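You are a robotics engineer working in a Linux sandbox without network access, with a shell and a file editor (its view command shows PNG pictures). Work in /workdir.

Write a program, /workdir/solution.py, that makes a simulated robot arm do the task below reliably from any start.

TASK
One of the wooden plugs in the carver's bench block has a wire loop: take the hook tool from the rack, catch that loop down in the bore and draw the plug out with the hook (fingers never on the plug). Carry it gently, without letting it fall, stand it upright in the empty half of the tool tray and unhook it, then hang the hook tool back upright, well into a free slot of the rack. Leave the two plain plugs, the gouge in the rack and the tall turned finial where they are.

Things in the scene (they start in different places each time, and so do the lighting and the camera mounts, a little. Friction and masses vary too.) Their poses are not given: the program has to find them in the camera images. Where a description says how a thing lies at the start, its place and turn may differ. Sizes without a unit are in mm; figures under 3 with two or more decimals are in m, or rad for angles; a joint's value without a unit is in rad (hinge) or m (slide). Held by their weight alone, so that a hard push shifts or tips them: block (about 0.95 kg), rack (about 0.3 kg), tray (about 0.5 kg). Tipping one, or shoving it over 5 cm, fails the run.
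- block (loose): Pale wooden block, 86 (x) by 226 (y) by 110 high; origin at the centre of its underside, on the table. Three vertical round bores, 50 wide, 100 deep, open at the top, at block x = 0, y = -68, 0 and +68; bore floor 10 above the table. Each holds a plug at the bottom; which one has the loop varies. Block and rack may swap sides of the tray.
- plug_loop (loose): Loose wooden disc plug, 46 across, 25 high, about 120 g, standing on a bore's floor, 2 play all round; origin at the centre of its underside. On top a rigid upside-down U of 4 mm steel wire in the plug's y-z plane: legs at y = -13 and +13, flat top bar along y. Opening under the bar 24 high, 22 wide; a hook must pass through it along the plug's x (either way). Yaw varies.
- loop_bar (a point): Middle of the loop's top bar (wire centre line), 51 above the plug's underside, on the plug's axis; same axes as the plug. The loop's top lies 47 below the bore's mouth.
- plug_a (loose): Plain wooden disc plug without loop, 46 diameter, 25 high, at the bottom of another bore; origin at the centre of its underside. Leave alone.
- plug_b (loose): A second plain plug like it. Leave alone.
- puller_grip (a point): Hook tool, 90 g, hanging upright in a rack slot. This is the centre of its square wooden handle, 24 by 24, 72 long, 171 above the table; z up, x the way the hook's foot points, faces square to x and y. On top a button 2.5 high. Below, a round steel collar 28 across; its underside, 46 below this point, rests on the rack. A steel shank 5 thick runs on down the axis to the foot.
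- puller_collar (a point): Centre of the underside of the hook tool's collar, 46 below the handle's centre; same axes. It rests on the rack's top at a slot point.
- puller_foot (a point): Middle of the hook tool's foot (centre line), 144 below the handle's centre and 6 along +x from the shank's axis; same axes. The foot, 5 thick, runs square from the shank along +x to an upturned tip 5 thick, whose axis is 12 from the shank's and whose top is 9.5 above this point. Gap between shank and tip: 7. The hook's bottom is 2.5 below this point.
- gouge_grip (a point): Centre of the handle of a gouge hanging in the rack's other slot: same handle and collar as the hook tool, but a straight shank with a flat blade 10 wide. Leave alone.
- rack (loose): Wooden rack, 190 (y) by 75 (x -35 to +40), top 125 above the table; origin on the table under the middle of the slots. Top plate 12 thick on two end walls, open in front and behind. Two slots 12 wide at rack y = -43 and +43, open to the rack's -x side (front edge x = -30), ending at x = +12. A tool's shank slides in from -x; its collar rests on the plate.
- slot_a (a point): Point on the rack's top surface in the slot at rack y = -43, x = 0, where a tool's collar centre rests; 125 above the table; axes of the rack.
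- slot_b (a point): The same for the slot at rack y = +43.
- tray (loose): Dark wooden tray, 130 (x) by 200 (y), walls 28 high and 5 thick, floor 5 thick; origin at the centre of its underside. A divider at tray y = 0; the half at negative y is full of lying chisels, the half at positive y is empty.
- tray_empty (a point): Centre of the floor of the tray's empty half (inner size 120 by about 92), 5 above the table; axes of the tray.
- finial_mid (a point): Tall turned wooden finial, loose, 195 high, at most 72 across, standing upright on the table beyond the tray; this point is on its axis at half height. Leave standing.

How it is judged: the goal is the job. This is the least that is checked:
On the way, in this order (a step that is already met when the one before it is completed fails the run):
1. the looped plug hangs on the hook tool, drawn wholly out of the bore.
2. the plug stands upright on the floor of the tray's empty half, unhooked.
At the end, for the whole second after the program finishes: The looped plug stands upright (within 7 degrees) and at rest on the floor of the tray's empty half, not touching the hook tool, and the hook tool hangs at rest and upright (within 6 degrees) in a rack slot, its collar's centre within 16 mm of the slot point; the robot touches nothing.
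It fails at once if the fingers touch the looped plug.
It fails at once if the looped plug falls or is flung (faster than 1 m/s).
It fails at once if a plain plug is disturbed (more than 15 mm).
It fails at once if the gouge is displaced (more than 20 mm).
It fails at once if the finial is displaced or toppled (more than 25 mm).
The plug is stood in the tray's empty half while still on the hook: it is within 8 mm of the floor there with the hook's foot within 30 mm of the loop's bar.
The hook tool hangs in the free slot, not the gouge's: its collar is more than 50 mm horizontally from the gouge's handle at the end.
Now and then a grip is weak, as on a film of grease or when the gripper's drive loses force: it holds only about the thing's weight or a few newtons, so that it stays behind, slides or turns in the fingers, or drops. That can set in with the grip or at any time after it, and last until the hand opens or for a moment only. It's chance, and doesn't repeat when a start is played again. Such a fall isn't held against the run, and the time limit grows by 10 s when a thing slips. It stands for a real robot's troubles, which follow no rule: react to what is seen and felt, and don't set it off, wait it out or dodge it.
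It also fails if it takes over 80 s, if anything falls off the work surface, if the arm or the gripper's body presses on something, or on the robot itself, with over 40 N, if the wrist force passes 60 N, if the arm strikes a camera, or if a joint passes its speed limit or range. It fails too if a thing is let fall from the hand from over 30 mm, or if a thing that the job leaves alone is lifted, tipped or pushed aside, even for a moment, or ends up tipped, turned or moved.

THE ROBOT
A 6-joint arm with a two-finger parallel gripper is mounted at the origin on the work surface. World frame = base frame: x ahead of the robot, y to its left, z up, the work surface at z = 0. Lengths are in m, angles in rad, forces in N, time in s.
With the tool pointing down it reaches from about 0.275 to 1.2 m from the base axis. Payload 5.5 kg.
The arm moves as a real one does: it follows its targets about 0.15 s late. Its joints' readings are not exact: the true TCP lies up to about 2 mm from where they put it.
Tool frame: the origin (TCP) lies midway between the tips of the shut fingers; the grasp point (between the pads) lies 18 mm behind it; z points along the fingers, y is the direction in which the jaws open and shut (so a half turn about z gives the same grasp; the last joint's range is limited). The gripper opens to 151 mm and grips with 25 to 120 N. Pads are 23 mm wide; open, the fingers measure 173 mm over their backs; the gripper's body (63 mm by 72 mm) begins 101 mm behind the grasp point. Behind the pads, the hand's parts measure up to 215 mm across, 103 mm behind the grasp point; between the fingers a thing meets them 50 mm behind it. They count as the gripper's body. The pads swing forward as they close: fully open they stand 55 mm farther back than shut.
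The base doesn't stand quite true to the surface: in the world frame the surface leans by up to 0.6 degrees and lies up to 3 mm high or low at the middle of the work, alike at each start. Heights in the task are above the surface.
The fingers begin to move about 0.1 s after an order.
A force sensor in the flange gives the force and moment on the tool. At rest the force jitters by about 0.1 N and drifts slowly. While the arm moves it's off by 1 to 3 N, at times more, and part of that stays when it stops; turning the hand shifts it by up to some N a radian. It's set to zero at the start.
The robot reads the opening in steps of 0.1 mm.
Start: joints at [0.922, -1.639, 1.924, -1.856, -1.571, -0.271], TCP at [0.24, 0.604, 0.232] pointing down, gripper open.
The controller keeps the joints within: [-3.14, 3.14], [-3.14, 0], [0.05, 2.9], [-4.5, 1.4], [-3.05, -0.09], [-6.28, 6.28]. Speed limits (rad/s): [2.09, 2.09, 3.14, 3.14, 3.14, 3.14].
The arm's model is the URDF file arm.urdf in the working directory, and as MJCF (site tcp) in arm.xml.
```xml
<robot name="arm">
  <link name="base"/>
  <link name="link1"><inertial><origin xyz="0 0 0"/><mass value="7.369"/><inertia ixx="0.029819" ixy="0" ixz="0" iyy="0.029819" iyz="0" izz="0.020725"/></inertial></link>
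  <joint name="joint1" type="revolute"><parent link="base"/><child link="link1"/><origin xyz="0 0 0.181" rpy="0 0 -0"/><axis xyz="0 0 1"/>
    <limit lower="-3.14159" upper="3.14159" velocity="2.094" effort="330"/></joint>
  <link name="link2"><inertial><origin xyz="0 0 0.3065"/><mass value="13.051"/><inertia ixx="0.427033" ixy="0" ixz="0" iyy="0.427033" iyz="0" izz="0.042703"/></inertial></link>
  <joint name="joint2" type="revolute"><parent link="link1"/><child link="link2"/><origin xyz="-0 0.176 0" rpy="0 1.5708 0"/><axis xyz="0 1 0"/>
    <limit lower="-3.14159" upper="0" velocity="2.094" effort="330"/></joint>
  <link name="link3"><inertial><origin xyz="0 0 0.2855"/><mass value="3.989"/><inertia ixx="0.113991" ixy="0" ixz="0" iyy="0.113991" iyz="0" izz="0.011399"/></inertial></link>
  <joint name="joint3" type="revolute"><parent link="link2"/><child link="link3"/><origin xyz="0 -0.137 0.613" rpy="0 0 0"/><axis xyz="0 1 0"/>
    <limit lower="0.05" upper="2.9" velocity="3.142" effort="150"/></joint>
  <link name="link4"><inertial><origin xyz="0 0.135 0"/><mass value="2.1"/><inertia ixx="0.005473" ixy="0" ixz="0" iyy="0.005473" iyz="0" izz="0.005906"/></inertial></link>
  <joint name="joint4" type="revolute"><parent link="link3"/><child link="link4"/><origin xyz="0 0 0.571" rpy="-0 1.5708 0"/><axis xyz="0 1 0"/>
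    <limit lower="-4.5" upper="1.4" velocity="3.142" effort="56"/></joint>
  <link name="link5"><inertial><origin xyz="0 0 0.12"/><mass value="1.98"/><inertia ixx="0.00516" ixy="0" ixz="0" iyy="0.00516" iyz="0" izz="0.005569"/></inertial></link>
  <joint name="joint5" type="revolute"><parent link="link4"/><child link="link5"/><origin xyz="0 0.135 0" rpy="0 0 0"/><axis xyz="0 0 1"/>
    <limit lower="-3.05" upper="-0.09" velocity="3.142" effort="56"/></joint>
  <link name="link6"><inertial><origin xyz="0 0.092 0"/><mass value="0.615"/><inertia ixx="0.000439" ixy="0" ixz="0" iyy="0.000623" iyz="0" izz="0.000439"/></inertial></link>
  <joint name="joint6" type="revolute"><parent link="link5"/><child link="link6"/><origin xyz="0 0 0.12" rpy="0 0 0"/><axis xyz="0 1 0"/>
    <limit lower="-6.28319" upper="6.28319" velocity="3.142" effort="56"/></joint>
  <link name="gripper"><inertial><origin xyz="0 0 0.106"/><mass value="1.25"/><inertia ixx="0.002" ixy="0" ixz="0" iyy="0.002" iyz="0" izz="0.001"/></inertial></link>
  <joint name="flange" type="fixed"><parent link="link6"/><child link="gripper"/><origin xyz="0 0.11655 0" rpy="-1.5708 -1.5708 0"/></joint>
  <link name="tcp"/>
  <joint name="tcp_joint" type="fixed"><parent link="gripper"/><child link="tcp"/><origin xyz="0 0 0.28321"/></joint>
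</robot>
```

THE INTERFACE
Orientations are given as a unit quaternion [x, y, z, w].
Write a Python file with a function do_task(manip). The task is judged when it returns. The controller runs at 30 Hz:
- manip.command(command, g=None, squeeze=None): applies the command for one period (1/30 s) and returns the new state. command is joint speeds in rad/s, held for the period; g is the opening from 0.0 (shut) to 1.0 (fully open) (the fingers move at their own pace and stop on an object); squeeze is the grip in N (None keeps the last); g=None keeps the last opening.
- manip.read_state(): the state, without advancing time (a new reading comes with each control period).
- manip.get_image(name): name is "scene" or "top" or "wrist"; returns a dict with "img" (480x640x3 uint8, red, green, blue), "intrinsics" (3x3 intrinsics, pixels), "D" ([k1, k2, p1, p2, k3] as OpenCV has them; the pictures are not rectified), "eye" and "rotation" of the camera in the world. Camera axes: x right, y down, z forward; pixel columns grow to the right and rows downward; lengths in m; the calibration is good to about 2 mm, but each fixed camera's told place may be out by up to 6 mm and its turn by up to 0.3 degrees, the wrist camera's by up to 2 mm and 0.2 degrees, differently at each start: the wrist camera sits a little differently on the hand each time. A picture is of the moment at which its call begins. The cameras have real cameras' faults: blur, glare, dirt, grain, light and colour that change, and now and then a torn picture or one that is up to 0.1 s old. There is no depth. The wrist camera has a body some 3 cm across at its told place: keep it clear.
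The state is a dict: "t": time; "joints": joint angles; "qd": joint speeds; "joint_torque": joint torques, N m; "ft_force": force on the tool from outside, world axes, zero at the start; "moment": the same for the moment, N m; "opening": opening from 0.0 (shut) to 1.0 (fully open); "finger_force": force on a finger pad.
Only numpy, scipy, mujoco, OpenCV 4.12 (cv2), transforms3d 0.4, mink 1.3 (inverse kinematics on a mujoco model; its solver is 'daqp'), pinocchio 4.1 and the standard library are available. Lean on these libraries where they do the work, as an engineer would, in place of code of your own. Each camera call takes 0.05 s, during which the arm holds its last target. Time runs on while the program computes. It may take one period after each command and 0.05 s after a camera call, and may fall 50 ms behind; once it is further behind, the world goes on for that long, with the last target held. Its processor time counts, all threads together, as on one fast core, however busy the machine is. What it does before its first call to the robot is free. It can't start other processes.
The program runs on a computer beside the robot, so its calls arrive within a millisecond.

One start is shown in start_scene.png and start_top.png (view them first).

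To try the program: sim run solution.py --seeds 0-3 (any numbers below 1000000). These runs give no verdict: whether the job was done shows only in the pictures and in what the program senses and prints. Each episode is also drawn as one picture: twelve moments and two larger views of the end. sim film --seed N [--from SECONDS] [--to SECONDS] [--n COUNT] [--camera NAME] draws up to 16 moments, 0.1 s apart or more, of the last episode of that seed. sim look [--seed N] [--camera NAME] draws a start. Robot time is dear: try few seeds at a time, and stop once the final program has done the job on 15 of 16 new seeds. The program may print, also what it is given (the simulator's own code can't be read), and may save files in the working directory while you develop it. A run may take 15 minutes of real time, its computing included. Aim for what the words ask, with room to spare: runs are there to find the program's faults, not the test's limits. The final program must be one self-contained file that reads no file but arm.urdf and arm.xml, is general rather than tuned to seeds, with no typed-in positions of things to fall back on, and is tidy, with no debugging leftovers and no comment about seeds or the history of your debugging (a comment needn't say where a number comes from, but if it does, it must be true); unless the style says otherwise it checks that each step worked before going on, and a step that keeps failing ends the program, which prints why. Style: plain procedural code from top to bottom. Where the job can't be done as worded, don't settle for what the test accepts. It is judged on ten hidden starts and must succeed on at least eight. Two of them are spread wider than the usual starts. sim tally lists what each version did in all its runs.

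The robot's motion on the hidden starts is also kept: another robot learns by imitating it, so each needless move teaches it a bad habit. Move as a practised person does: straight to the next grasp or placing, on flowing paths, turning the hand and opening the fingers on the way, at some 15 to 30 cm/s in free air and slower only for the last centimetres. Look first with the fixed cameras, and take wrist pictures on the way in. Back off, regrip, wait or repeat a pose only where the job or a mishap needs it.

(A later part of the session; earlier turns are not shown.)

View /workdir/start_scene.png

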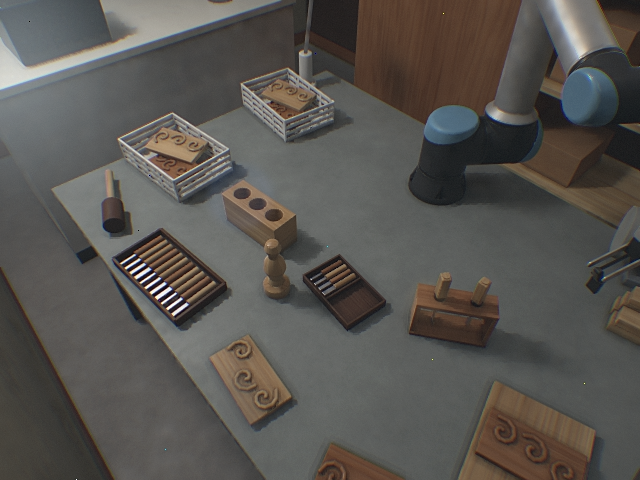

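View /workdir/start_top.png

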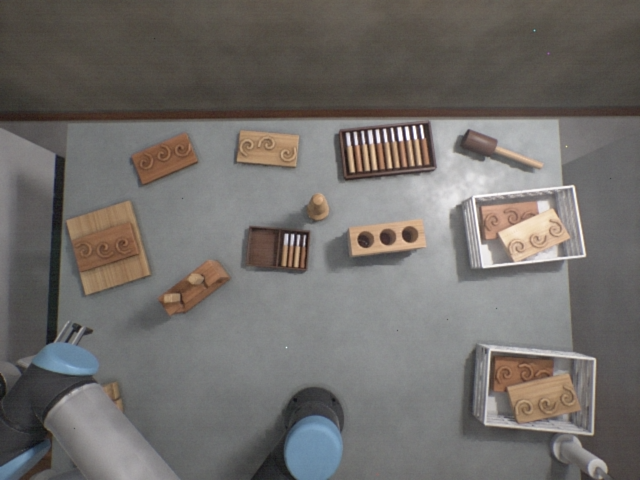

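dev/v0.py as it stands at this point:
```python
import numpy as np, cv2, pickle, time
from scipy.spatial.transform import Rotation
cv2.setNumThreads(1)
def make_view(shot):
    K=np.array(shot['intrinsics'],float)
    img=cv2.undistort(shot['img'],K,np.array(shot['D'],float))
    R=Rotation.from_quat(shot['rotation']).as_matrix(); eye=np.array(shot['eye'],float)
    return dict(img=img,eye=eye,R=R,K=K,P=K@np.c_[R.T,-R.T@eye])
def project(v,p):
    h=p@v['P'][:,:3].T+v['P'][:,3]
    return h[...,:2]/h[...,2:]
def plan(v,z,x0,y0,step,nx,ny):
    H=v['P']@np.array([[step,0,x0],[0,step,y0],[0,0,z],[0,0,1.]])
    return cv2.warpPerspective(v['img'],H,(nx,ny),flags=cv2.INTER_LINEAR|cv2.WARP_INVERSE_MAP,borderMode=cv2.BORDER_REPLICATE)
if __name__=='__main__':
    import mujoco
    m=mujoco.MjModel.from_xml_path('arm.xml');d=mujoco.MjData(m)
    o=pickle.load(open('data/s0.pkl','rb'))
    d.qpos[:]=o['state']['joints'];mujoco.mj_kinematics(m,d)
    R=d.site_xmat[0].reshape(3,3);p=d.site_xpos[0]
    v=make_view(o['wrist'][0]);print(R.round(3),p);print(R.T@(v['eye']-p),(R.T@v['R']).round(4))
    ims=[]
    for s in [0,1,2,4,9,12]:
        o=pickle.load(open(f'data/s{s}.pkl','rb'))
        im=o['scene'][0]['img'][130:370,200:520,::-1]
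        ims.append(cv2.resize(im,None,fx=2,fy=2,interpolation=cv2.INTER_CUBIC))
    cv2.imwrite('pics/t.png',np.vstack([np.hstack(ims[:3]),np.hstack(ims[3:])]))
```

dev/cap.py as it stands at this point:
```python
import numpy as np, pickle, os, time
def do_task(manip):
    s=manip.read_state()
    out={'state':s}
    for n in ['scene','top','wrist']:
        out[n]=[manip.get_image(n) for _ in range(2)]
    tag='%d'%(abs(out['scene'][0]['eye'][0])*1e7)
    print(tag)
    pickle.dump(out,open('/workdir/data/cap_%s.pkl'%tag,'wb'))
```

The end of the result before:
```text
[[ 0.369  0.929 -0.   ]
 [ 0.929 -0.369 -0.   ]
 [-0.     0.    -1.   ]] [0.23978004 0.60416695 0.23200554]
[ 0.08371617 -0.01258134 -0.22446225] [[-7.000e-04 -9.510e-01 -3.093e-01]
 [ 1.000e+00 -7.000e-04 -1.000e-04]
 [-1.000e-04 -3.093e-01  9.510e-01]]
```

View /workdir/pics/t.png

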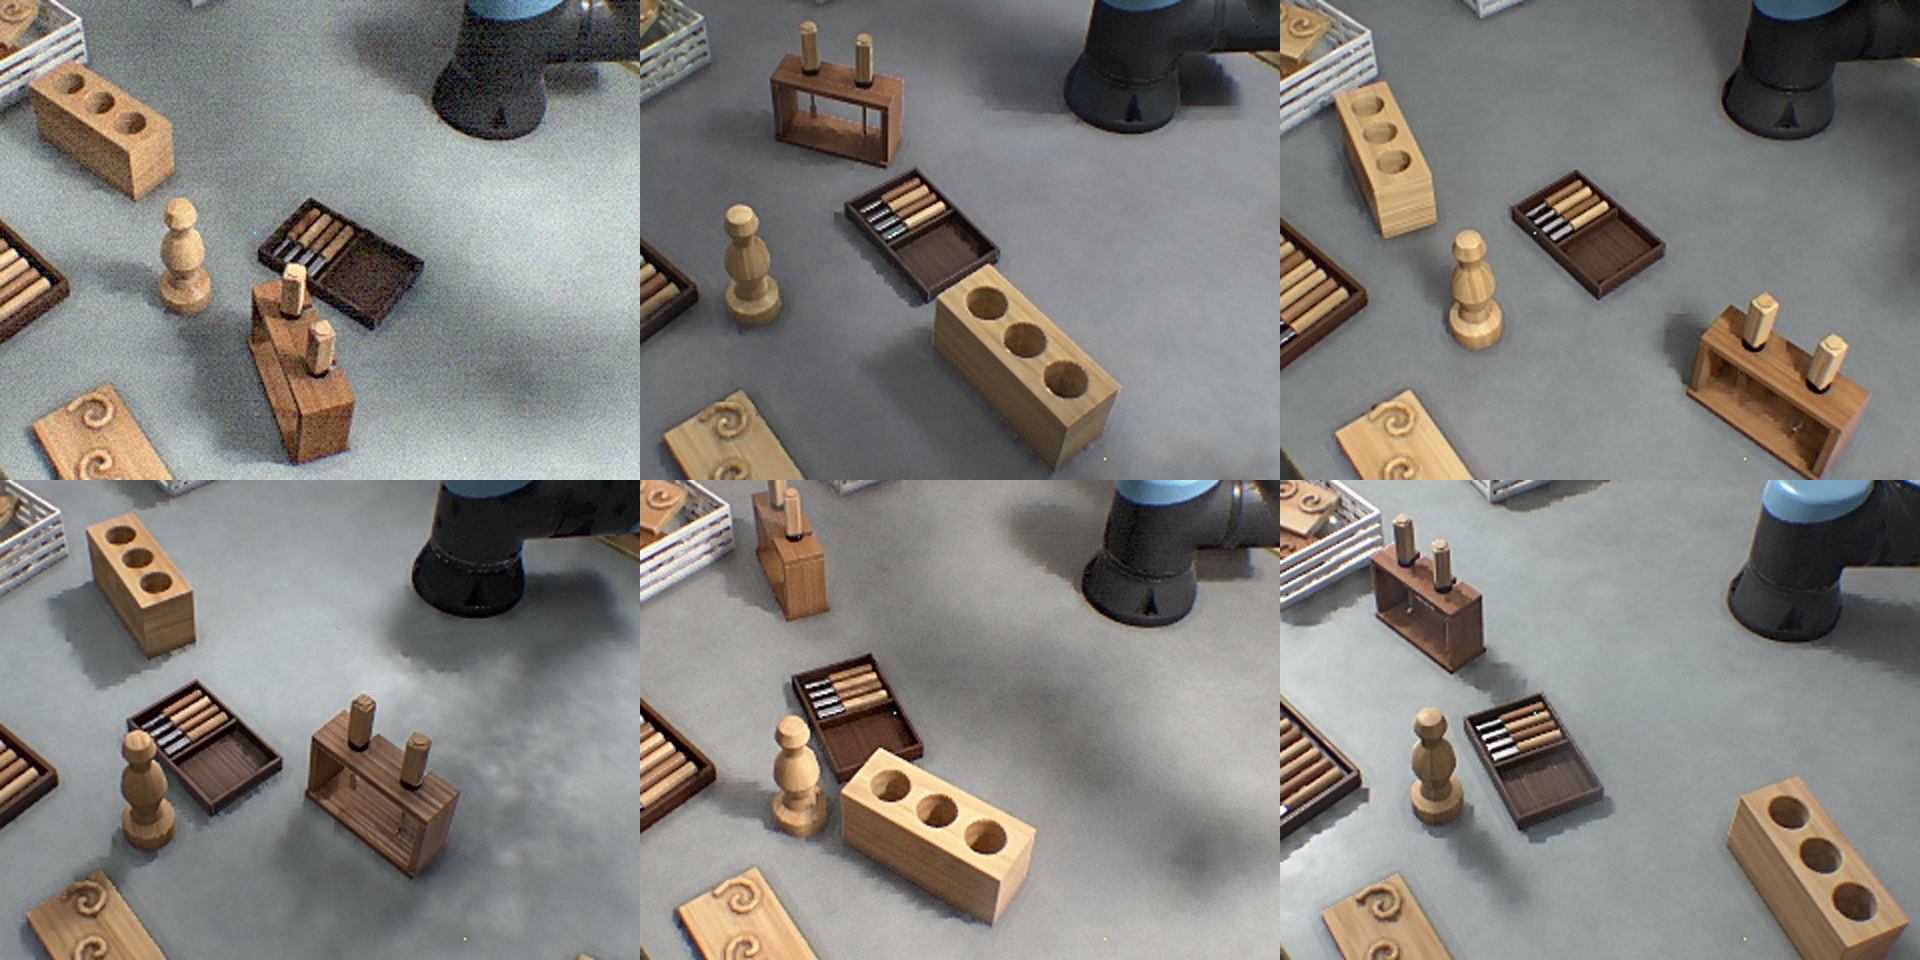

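```bash
cd /workdir; cat > dev/v1.py <<'E'
import numpy as np, cv2, pickle, time
from scipy.spatial.transform import Rotation
from scipy import ndimage
cv2.setNumThreads(1)
MM=1e-3
def rot_z(a):
    c,s=np.cos(a),np.sin(a)
    return np.array([[c,-s,0],[s,c,0],[0,0,1.]])
def edge_field(img,blur):
    f=cv2.GaussianBlur(np.sqrt(img.astype(np.float32)+4),(0,0),blur)
    f=cv2.transform(f,np.array([[.33,.34,.33],[.8,0,-.8]],np.float32))
    gx,gy=cv2.Sobel(f,-1,1,0,ksize=3),cv2.Sobel(f,-1,0,1,ksize=3)
    one=np.ones((1,2),np.float32)
    xx,yy,xy=(cv2.transform(a,one) for a in (gx*gx,gy*gy,gx*gy))
    e=xx+yy
    soft=max(8*np.median(e[::4,::4]),0.5)
    return np.dstack([(xx-yy)/(e+soft),2*xy/(e+soft)]),f
def make_view(shot,blur=0.9):
    K=np.array(shot['intrinsics'],float)
    img=cv2.undistort(shot['img'],K,np.array(shot['D'],float))
    R=Rotation.from_quat(shot['rotation']).as_matrix(); eye=np.array(shot['eye'],float)
    fld,f=edge_field(img,blur)
    return dict(img=img,eye=eye,R=R,K=K,P=K@np.c_[R.T,-R.T@eye],field=fld,f=f)
def project(v,p):
    h=p@v['P'][:,:3].T+v['P'][:,3]
    return h[...,:2]/h[...,2:]
def sample(img,uv):
    m=uv.reshape(-1,uv.shape[-2],2).astype(np.float32)
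    return cv2.remap(img,m,None,cv2.INTER_LINEAR).reshape(uv.shape[:-1]+img.shape[2:])
def line(a,b,gap):
    a,b=np.array(a,float),np.array(b,float);L=np.linalg.norm(b-a);n=max(1,round(L/gap))
    return np.c_[(a+(b-a)*((np.arange(n)+.5)/n)[:,None])*MM,np.tile((b-a)/L,(n,1))]
def ring(x,y,z,r,gap):
    a=np.linspace(0,2*np.pi,round(2*np.pi*r/gap),endpoint=False)
    return np.c_[np.c_[x+r*np.cos(a),y+r*np.sin(a),z+0*a]*MM,-np.sin(a),np.cos(a),0*a]
def rect(x0,x1,y0,y1,z,gap):
    c=[(x0,y0,z),(x1,y0,z),(x1,y1,z),(x0,y1,z)]
    return np.vstack([line(c[i-1],c[i],gap) for i in range(4)])
def box(x0,x1,y0,y1,z0,z1,gap):
    return np.vstack([rect(x0,x1,y0,y1,z0,gap),rect(x0,x1,y0,y1,z1,gap)]+[line((x,y,z0),(x,y,z1),gap) for x in(x0,x1) for y in(y0,y1)])
G=8
BLOCK=dict(top=.110,edges=np.vstack([box(-43,43,-113,113,0,110,G)]+[ring(0,y,110,25,5) for y in(-68,0,68)]),solids=np.array([[-43,43,-113,113,0,110]])*MM)
RACK=dict(top=.125,edges=np.vstack([box(-30,40,-95,95,0,125,G)]+[line((x,y+dy,135),(x,y+dy,207),G)[:0] for x,y,dy in[(0,0,0)]]),solids=np.array([[-30,40,-95,95,0,125]])*MM)
TRAY=dict(top=.028,edges=np.vstack([box(-65,65,-100,100,0,28,G),line((-60,0,28),(60,0,28),G)]),solids=np.array([[-65,65,-100,100,0,28]])*MM)
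def visible(model,pose,v):
    e=model['edges'];p=e[:,:3]
    d=(v['eye']-pose[:3])@rot_z(pose[3])-p
    s=model['solids'];lo=s[:,0::2]+3e-4;hi=s[:,1::2]-3e-4
    a=(lo[:,None]-p)/d;b=(hi[:,None]-p)/d
    tin=np.minimum(a,b).max(2);tout=np.maximum(a,b).min(2)
    return e[~((tin<tout)&(tout>0)).any(0)]
def place(edges,poses):
    poses=np.atleast_2d(poses);c,s=np.cos(poses[:,3:]),np.sin(poses[:,3:])
    p=edges[:,:3]
    return np.stack([c*p[:,0]-s*p[:,1]+poses[:,:1],s*p[:,0]+c*p[:,1]+poses[:,1:2],p[:,2]+poses[:,2:3]],-1)
def normals(v,edges,pose):
    t=project(v,place(edges[:,:3]+edges[:,3:]*MM,pose)[0])-project(v,place(edges,pose)[0])
    t/=np.linalg.norm(t,axis=1)[:,None]+1e-9
    return np.c_[-t[:,1],t[:,0]]
def match(v,edges,poses):
    n=normals(v,edges,poses.mean(0))
    f=sample(v['field'],project(v,place(edges,poses)))
    return (f[...,0]@(n[:,0]**2-n[:,1]**2)+f[...,1]@(2*n[:,0]*n[:,1]))/len(n)
def grid(pose,*spans):
    ax=[np.linspace(-r,r,n) for r,n in spans]
    return pose+np.stack(np.meshgrid(*ax,indexing='ij'),-1).reshape(-1,4)
STEP=.004;X0,X1,Y0,Y1=.2,1.08,-.68,.68
def search(views,model,count=6):
    nx,ny=round((X1-X0)/STEP),round((Y1-Y0)/STEP)
    e=model['edges'];e=e[np.abs(e[:,2]-model['top'])<1e-6]
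    yaws=np.radians(np.arange(-90,90,5));tot=0;pad=36
    for v in views:
        H=v['P']@np.array([[STEP,0,X0],[0,STEP,Y0],[0,0,model['top']],[0,0,1.]])
        im=cv2.warpPerspective(cv2.GaussianBlur(v['img'],(0,0),.7),H,(nx,ny),flags=cv2.INTER_LINEAR|cv2.WARP_INVERSE_MAP,borderMode=cv2.BORDER_REPLICATE)
        f=edge_field(im,.7)[0]
        dirs=[-(f[...,0]*np.cos(2*a)+f[...,1]*np.sin(2*a)) for a in np.radians(np.arange(0,180,5)).astype(np.float32)]
        out=[]
        for yaw in yaws:
            R=rot_z(yaw);p=np.rint(e[:,:3]@R.T/STEP).astype(int)+pad;t=e[:,3:]@R.T
            k=np.rint(np.degrees(np.arctan2(t[:,1],t[:,0]))/5).astype(int)%36
            acc=np.zeros((ny-2*pad,nx-2*pad),np.float32)
            for (i,j,_),kk in zip(p,k): acc+=dirs[kk][j:j+ny-2*pad,i:i+nx-2*pad]
            out.append(cv2.dilate(acc,np.ones((3,3)))/len(e))
        tot=tot+np.array(out)
    best=tot.max(0);arg=tot.argmax(0);res=[]
    for _ in range(count):
        j,i=np.unravel_index(best.argmax(),best.shape)
        res.append((best[j,i]/2,np.array([X0+(i+pad)*STEP,Y0+(j+pad)*STEP,0,yaws[arg[j,i]]])))
        best[max(j-5,0):j+6,max(i-5,0):i+6]=-9
    return res
def locate(views,model):
    out=[]
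    for s0,pose in search(views,model):
        poses=grid(pose,(.012,9),(.012,9),(0,1),(.07,5))
        sc=[match(v,visible(model,pose,v),poses).reshape(81,5) for v in views]
        k=sum(s.max(0) for s in sc).argmax()
        ps=[poses.reshape(81,5,4)[s[:,k].argmax(),k] for s in sc]
        out.append((np.mean([s[:,k].max() for s in sc]),s0,np.mean(ps,0),ps))
    out.sort(key=lambda r:-r[0]-r[1])
    return out
def draw(im,v,edges,pose,col,k=1):
    for u in project(v,place(edges,pose)[0]): cv2.circle(im,tuple(np.rint((u+.5)*k-.5).astype(int)),0 if k<2 else 1,col,-1)
if __name__=='__main__':
    ims=[]
    for s in range(16):
        o=pickle.load(open(f'data/s{s}.pkl','rb'));t=time.process_time()
        views=[make_view(o[c][0]) for c in('top','scene')]
        pics=[v['img'][:,:,::-1].copy() for v in views]
        for name,m in(('block',BLOCK),('rack',RACK),('tray',TRAY)):
            r=locate(views,m);p=r[0][2]
            nxt=[x for x in r if np.linalg.norm(x[2][:2]-p[:2])>.015]
            print(s,name,'%.2f %.2f | %.2f %.2f d=%.3f'%(r[0][0],r[0][1],nxt[0][0],nxt[0][1],np.linalg.norm(nxt[0][2][:2]-p[:2])),p[:2].round(3),np.degrees(p[3]).round(0),((r[0][3][0]-r[0][3][1])[:2]*1e3).round(0))
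            for v,im in zip(views,pics): draw(im,v,visible(m,p,v),p,(0,255,0))
        print('   t',time.process_time()-t)
        ims.append(pics[1][130:400,150:530])
    cv2.imwrite('pics/t.png',np.vstack([np.hstack(ims[i:i+4]) for i in range(0,16,4)]))
E
python3 dev/v1.py
```

View /workdir/pics/t.png

```text
0 block 0.73 0.75 | 0.42 0.48 d=0.069 [ 0.574 -0.308] 10.0 [9. 0.]
0 rack 0.61 0.58 | 0.51 0.55 d=0.532 [0.626 0.22 ] -25.0 [9. 0.]
0 tray 0.69 0.65 | 0.48 0.56 d=0.433 [0.444 0.099] 12.0 [12.  0.]
   t 1.1145420830000001
1 block 0.86 0.89 | 0.45 0.57 d=0.068 [0.55 0.28] -3.0 [-9.  6.]
1 rack 0.75 0.65 | 0.55 0.58 d=0.523 [ 0.424 -0.221] 30.0 [-12.   0.]
1 tray 0.78 0.80 | 0.55 0.53 d=0.432 [0.469 0.016] -5.0 [-12.   3.]
   t 0.8884231180000004
2 block 0.80 0.74 | 0.46 0.53 d=0.070 [ 0.618 -0.276] -18.0 [  3. -15.]
2 rack 0.75 0.68 | 0.62 0.63 d=0.656 [0.495 0.384] 5.0 [ 0. -6.]
2 tray 0.77 0.76 | 0.62 0.59 d=0.020 [0.46  0.012] -3.0 [  3. -12.]
   t 0.7311790960000004
3 block 0.87 0.90 | 0.52 0.56 d=0.070 [0.534 0.356] -15.0 [-3. -6.]
3 rack 0.68 0.66 | 0.57 0.68 d=0.690 [ 0.572 -0.332] 3.0 [ 3. -6.]
3 tray 0.78 0.84 | 0.54 0.57 d=0.347 [0.534 0.088] -3.0 [ -3. -12.]
   t 0.7444435060000005
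4 block 0.87 0.89 | 0.52 0.57 d=0.066 [ 0.456 -0.319] -13.0 [-3.  3.]
4 rack 0.69 0.63 | 0.59 0.55 d=0.553 [0.479 0.233] 2.0 [0. 3.]
4 tray 0.78 0.78 | 0.63 0.57 d=0.015 [ 0.579 -0.018] -3.0 [ 0. -3.]
   t 0.7791240990000006
5 block 0.77 0.86 | 0.47 0.55 d=0.069 [0.49  0.278] -18.0 [0. 3.]
5 rack 0.66 0.59 | 0.46 0.62 d=0.618 [ 0.564 -0.342] 13.0 [-6.  3.]
5 tray 0.76 0.77 | 0.60 0.57 d=0.017 [0.512 0.005] -3.0 [-3.  3.]
   t 0.9217955140000003
6 block 0.79 0.87 | 0.49 0.56 d=0.067 [ 0.466 -0.204] -7.0 [-9. -6.]
6 rack 0.70 0.68 | 0.47 0.49 d=0.020 [0.621 0.184] -30.0 [-9. -3.]
6 tray 0.68 0.72 | 0.50 0.53 d=0.017 [0.418 0.094] -17.0 [-9. -9.]
   t 0.9166526460000002
7 block 0.84 0.82 | 0.40 0.50 d=0.066 [0.618 0.362] 13.0 [ 0. -9.]
7 rack 0.74 0.73 | 0.47 0.63 d=0.652 [ 0.404 -0.262] -17.0 [ 3. -9.]
7 tray 0.82 0.82 | 0.59 0.60 d=0.354 [ 0.571 -0.038] -10.0 [ 0. -9.]
   t 0.9836964389999991
8 block 0.82 0.85 | 0.48 0.57 d=0.069 [ 0.47 -0.34] -5.0 [-3.  0.]
8 rack 0.74 0.63 | 0.41 0.55 d=0.644 [0.458 0.32 ] 13.0 [-9.  0.]
8 tray 0.87 0.81 | 0.56 0.59 d=0.091 [ 0.551 -0.053] -12.0 [-6.  0.]
   t 0.9983284880000003
9 block 0.78 0.80 | 0.41 0.55 d=0.068 [0.63  0.188] 17.0 [ 9. -6.]
9 rack 0.60 0.57 | 0.48 0.47 d=0.594 [ 0.442 -0.382] -18.0 [ 3. -9.]
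9 tray 0.76 0.74 | 0.54 0.56 d=0.023 [ 0.56  -0.064] -18.0 [ 6. -6.]
   t 0.9669605540000017
10 block 0.87 0.86 | 0.45 0.57 d=0.066 [ 0.443 -0.33 ] 13.0 [-6. -9.]
10 rack 0.71 0.64 | 0.56 0.59 d=0.553 [0.472 0.22 ] -5.0 [ 0. -3.]
10 tray 0.82 0.79 | 0.58 0.54 d=0.394 [ 0.528 -0.018] 2.0 [-6. -9.]
   t 1.0105002709999997
11 block 0.74 0.81 | 0.41 0.54 d=0.067 [ 0.454 -0.278] -15.0 [-3.  3.]
11 rack 0.68 0.62 | 0.50 0.56 d=0.594 [0.57 0.32] -30.0 [-6.  3.]
11 tray 0.72 0.73 | 0.54 0.48 d=0.541 [0.406 0.113] 7.0 [-3.  3.]
   t 0.8637624400000004
12 block 0.87 0.89 | 0.50 0.58 d=0.068 [0.428 0.4  ] -15.0 [-6.  3.]
12 rack 0.75 0.68 | 0.59 0.64 d=0.719 [ 0.519 -0.301] 7.0 [-6.  0.]
12 tray 0.83 0.82 | 0.56 0.54 d=0.341 [0.564 0.015] -13.0 [-6.  0.]
   t 0.7752251260000005
13 block 0.85 0.91 | 0.49 0.58 d=0.068 [0.615 0.321] -20.0 [6. 3.]
13 rack 0.68 0.65 | 0.55 0.62 d=0.634 [ 0.576 -0.296] -20.0 [ 6. -3.]
13 tray 0.80 0.83 | 0.60 0.57 d=0.017 [0.536 0.053] -15.0 [3. 0.]
   t 0.9290867259999995
14 block 0.77 0.82 | 0.42 0.53 d=0.069 [0.476 0.371] 8.0 [-6.  0.]
14 rack 0.66 0.64 | 0.56 0.54 d=0.569 [ 0.582 -0.173] 42.0 [-3. -3.]
14 tray 0.66 0.71 | 0.50 0.52 d=0.017 [0.438 0.053] 5.0 [-9.  0.]
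   t 0.8886402020000013
15 block 0.85 0.93 | 0.49 0.57 d=0.069 [ 0.514 -0.205] -7.0 [-3. -6.]
15 rack 0.72 0.66 | 0.62 0.59 d=0.478 [0.47  0.268] -25.0 [3. 3.]
15 tray 0.86 0.83 | 0.72 0.65 d=0.017 [0.604 0.057] 2.0 [-6.  0.]
   t 0.8265333139999989
```

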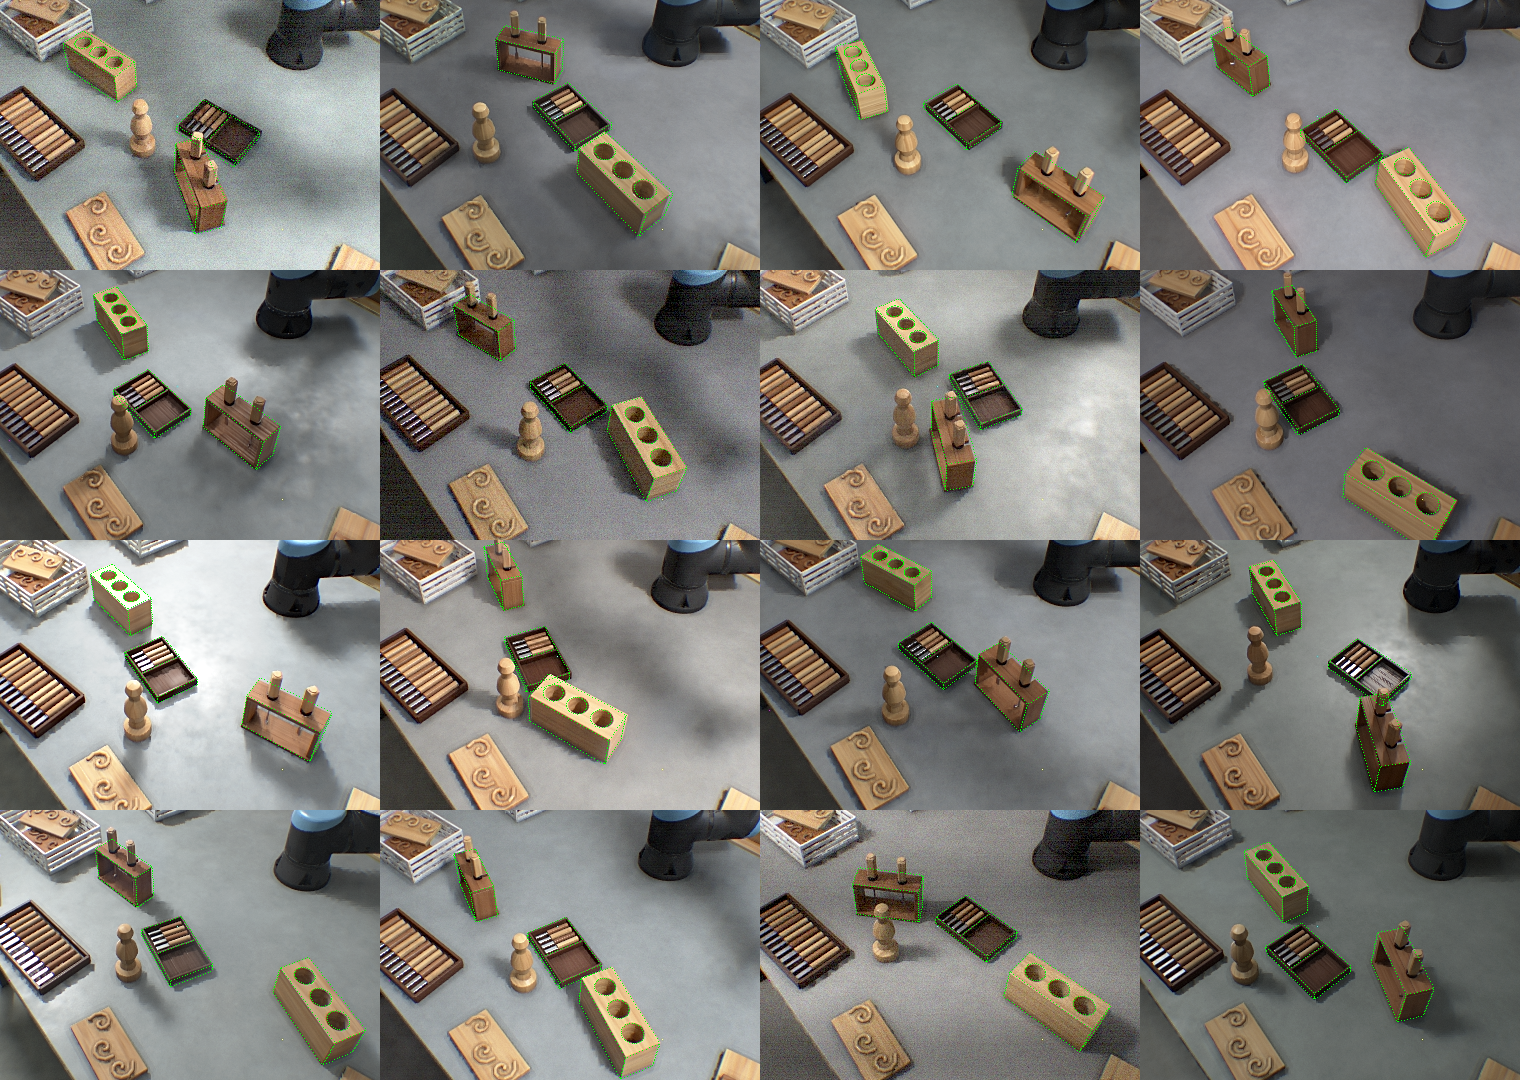

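```bash
cd /workdir; cat > dev/explore.py <<'E'
import sys; sys.path.insert(0,'/workdir/dev')
from v1 import *
import mujoco, mink
model=mujoco.MjModel.from_xml_path('/workdir/arm.xml');conf=mink.Configuration(model)
task=mink.FrameTask('tcp','site',1.0,1.0)
def hand_rot(yaw,tilt): return rot_z(yaw)@np.diag([1,-1,-1.])@Rotation.from_rotvec([0,-tilt,0]).as_matrix()
def ik(p,q):
    conf.update(q);task.set_target(mink.SE3.from_rotation_and_translation(mink.SO3.from_matrix(hand_rot(p[3],p[4])),p[:3]))
    for _ in range(3): conf.integrate_inplace(mink.solve_ik(conf,[task],1.0,'daqp',1e-9),1.0)
    return conf.q.copy()
def fk(q):
    conf.update(q);T=conf.get_transform_frame_to_world('tcp','site').as_matrix();return T
S={}
def move(m,goal,g=None):
    p0=S['p'];d=np.array(goal)-p0
    T=max(np.linalg.norm(d[:3])/.25,abs(d[3])/1.2,abs(d[4])/.7,.5);n=int(T*30)
    for i in range(1,n+1):
        u=i/n;q=ik(p0+d*(u**3*(10-15*u+6*u*u)),S['q'])
        s=m.command((q-S['q'])*30,g);S['q']=q;S['log'].append((s['t'],q,s['joints'],s['ft_force'],s['opening']))
    S['p']=np.array(goal,float)
    for i in range(12):
        s=m.command(np.zeros(6),g);S['log'].append((s['t'],q,s['joints'],s['ft_force'],s['opening']))
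def do_task(m):
    s=m.read_state();S['q']=s['joints'].copy();T=fk(S['q']);S['log']=[]
    S['p']=np.r_[T[:3,3],np.arctan2(T[1,0],T[0,0]),0]
    shots=[m.get_image(c) for c in('top','scene')]
    views=[make_view(x) for x in shots]
    b,r,t=(locate(views,M)[0][2] for M in(BLOCK,RACK,TRAY))
    out=dict(b=b,r=r,t=t,shots={},fixed=shots)
    def snap(n): out['shots'][n]=(m.get_image('wrist'),m.read_state())
    def at(pose,x,y,z): return pose[:3]+rot_z(pose[3])@np.array([x,y,z])
    move(m,np.r_[at(r,.11,0,.27),r[3],.55]);snap('back1')
    move(m,np.r_[at(r,.09,0,.23),r[3],.68]);snap('back2')
    move(m,np.r_[at(r,0,0,.26),r[3],0],.4);snap('hover')
    out['side']=m.get_image('scene')
    move(m,np.r_[at(b,0,0,.28),b[3],0],.16);snap('block')
    move(m,np.r_[at(t,0,.05,.26),t[3],0]);snap('tray')
    out['log']=S['log']
    tag='%d'%(abs(shots[1]['eye'][0])*1e7);print(tag)
    pickle.dump(out,open('/workdir/data/cap_%s.pkl'%tag,'wb'))
E
cat > dev/ren.py <<'E'
import re,os,sys
t=open(sys.argv[1]).read()
for s,tag in re.findall(r'seed (\d+):.*?printed:\s+(\d+)',t,re.S):
    os.rename(f'/workdir/data/cap_{tag}.pkl',f'/workdir/data/{sys.argv[2]}{s}.pkl')
E
time sim run dev/explore.py --seeds 0-3 | tee data/log.txt; python3 dev/ren.py data/log.txt e
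python3 - <<'E'
import pickle,cv2,numpy as np
rows=[]
for s in range(4):
    o=pickle.load(open(f'/workdir/data/e{s}.pkl','rb'))
    rows.append(np.hstack([o['shots'][n][0]['img'][:400,80:560,::-1] for n in('back1','back2','hover','block')]))
cv2.imwrite('/workdir/pics/t.png',np.vstack(rows))
E
```

View /workdir/pics/t.png

```text
seed 0: ran (12.54 s, 0.81 s of it while the program computed)
  peaks (forces smoothed over 0.04 s; joint_speed as a share of its limit): {'wrist_N': 2.52, 'joint_speed': 0.46}
  printed:
    10877278
seed 1: ran (11.72 s, 0.33 s of it while the program computed)
  peaks (forces smoothed over 0.04 s; joint_speed as a share of its limit): {'wrist_N': 2.57, 'joint_speed': 0.5}
  printed:
    10903578
seed 2: ran (11.32 s, 0.36 s of it while the program computed)
  peaks (forces smoothed over 0.04 s; joint_speed as a share of its limit): {'wrist_N': 2.51, 'joint_speed': 0.5}
  printed:
    11069753
seed 3: ran (13.77 s, 0.9 s of it while the program computed)
  peaks (forces smoothed over 0.04 s; joint_speed as a share of its limit): {'wrist_N': 2.63, 'joint_speed': 0.49}
  printed:
    11062046
seed 0 drawn, picture: /workdir/pics/film_22_0.png
seed 1 drawn, picture: /workdir/pics/film_22_1.png
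seed 2 drawn, picture: /workdir/pics/film_22_2.png
seed 3 drawn, picture: /workdir/pics/film_22_3.png
4 run

real	0m43.311s
user	0m0.048s
sys	0m0.009s
```

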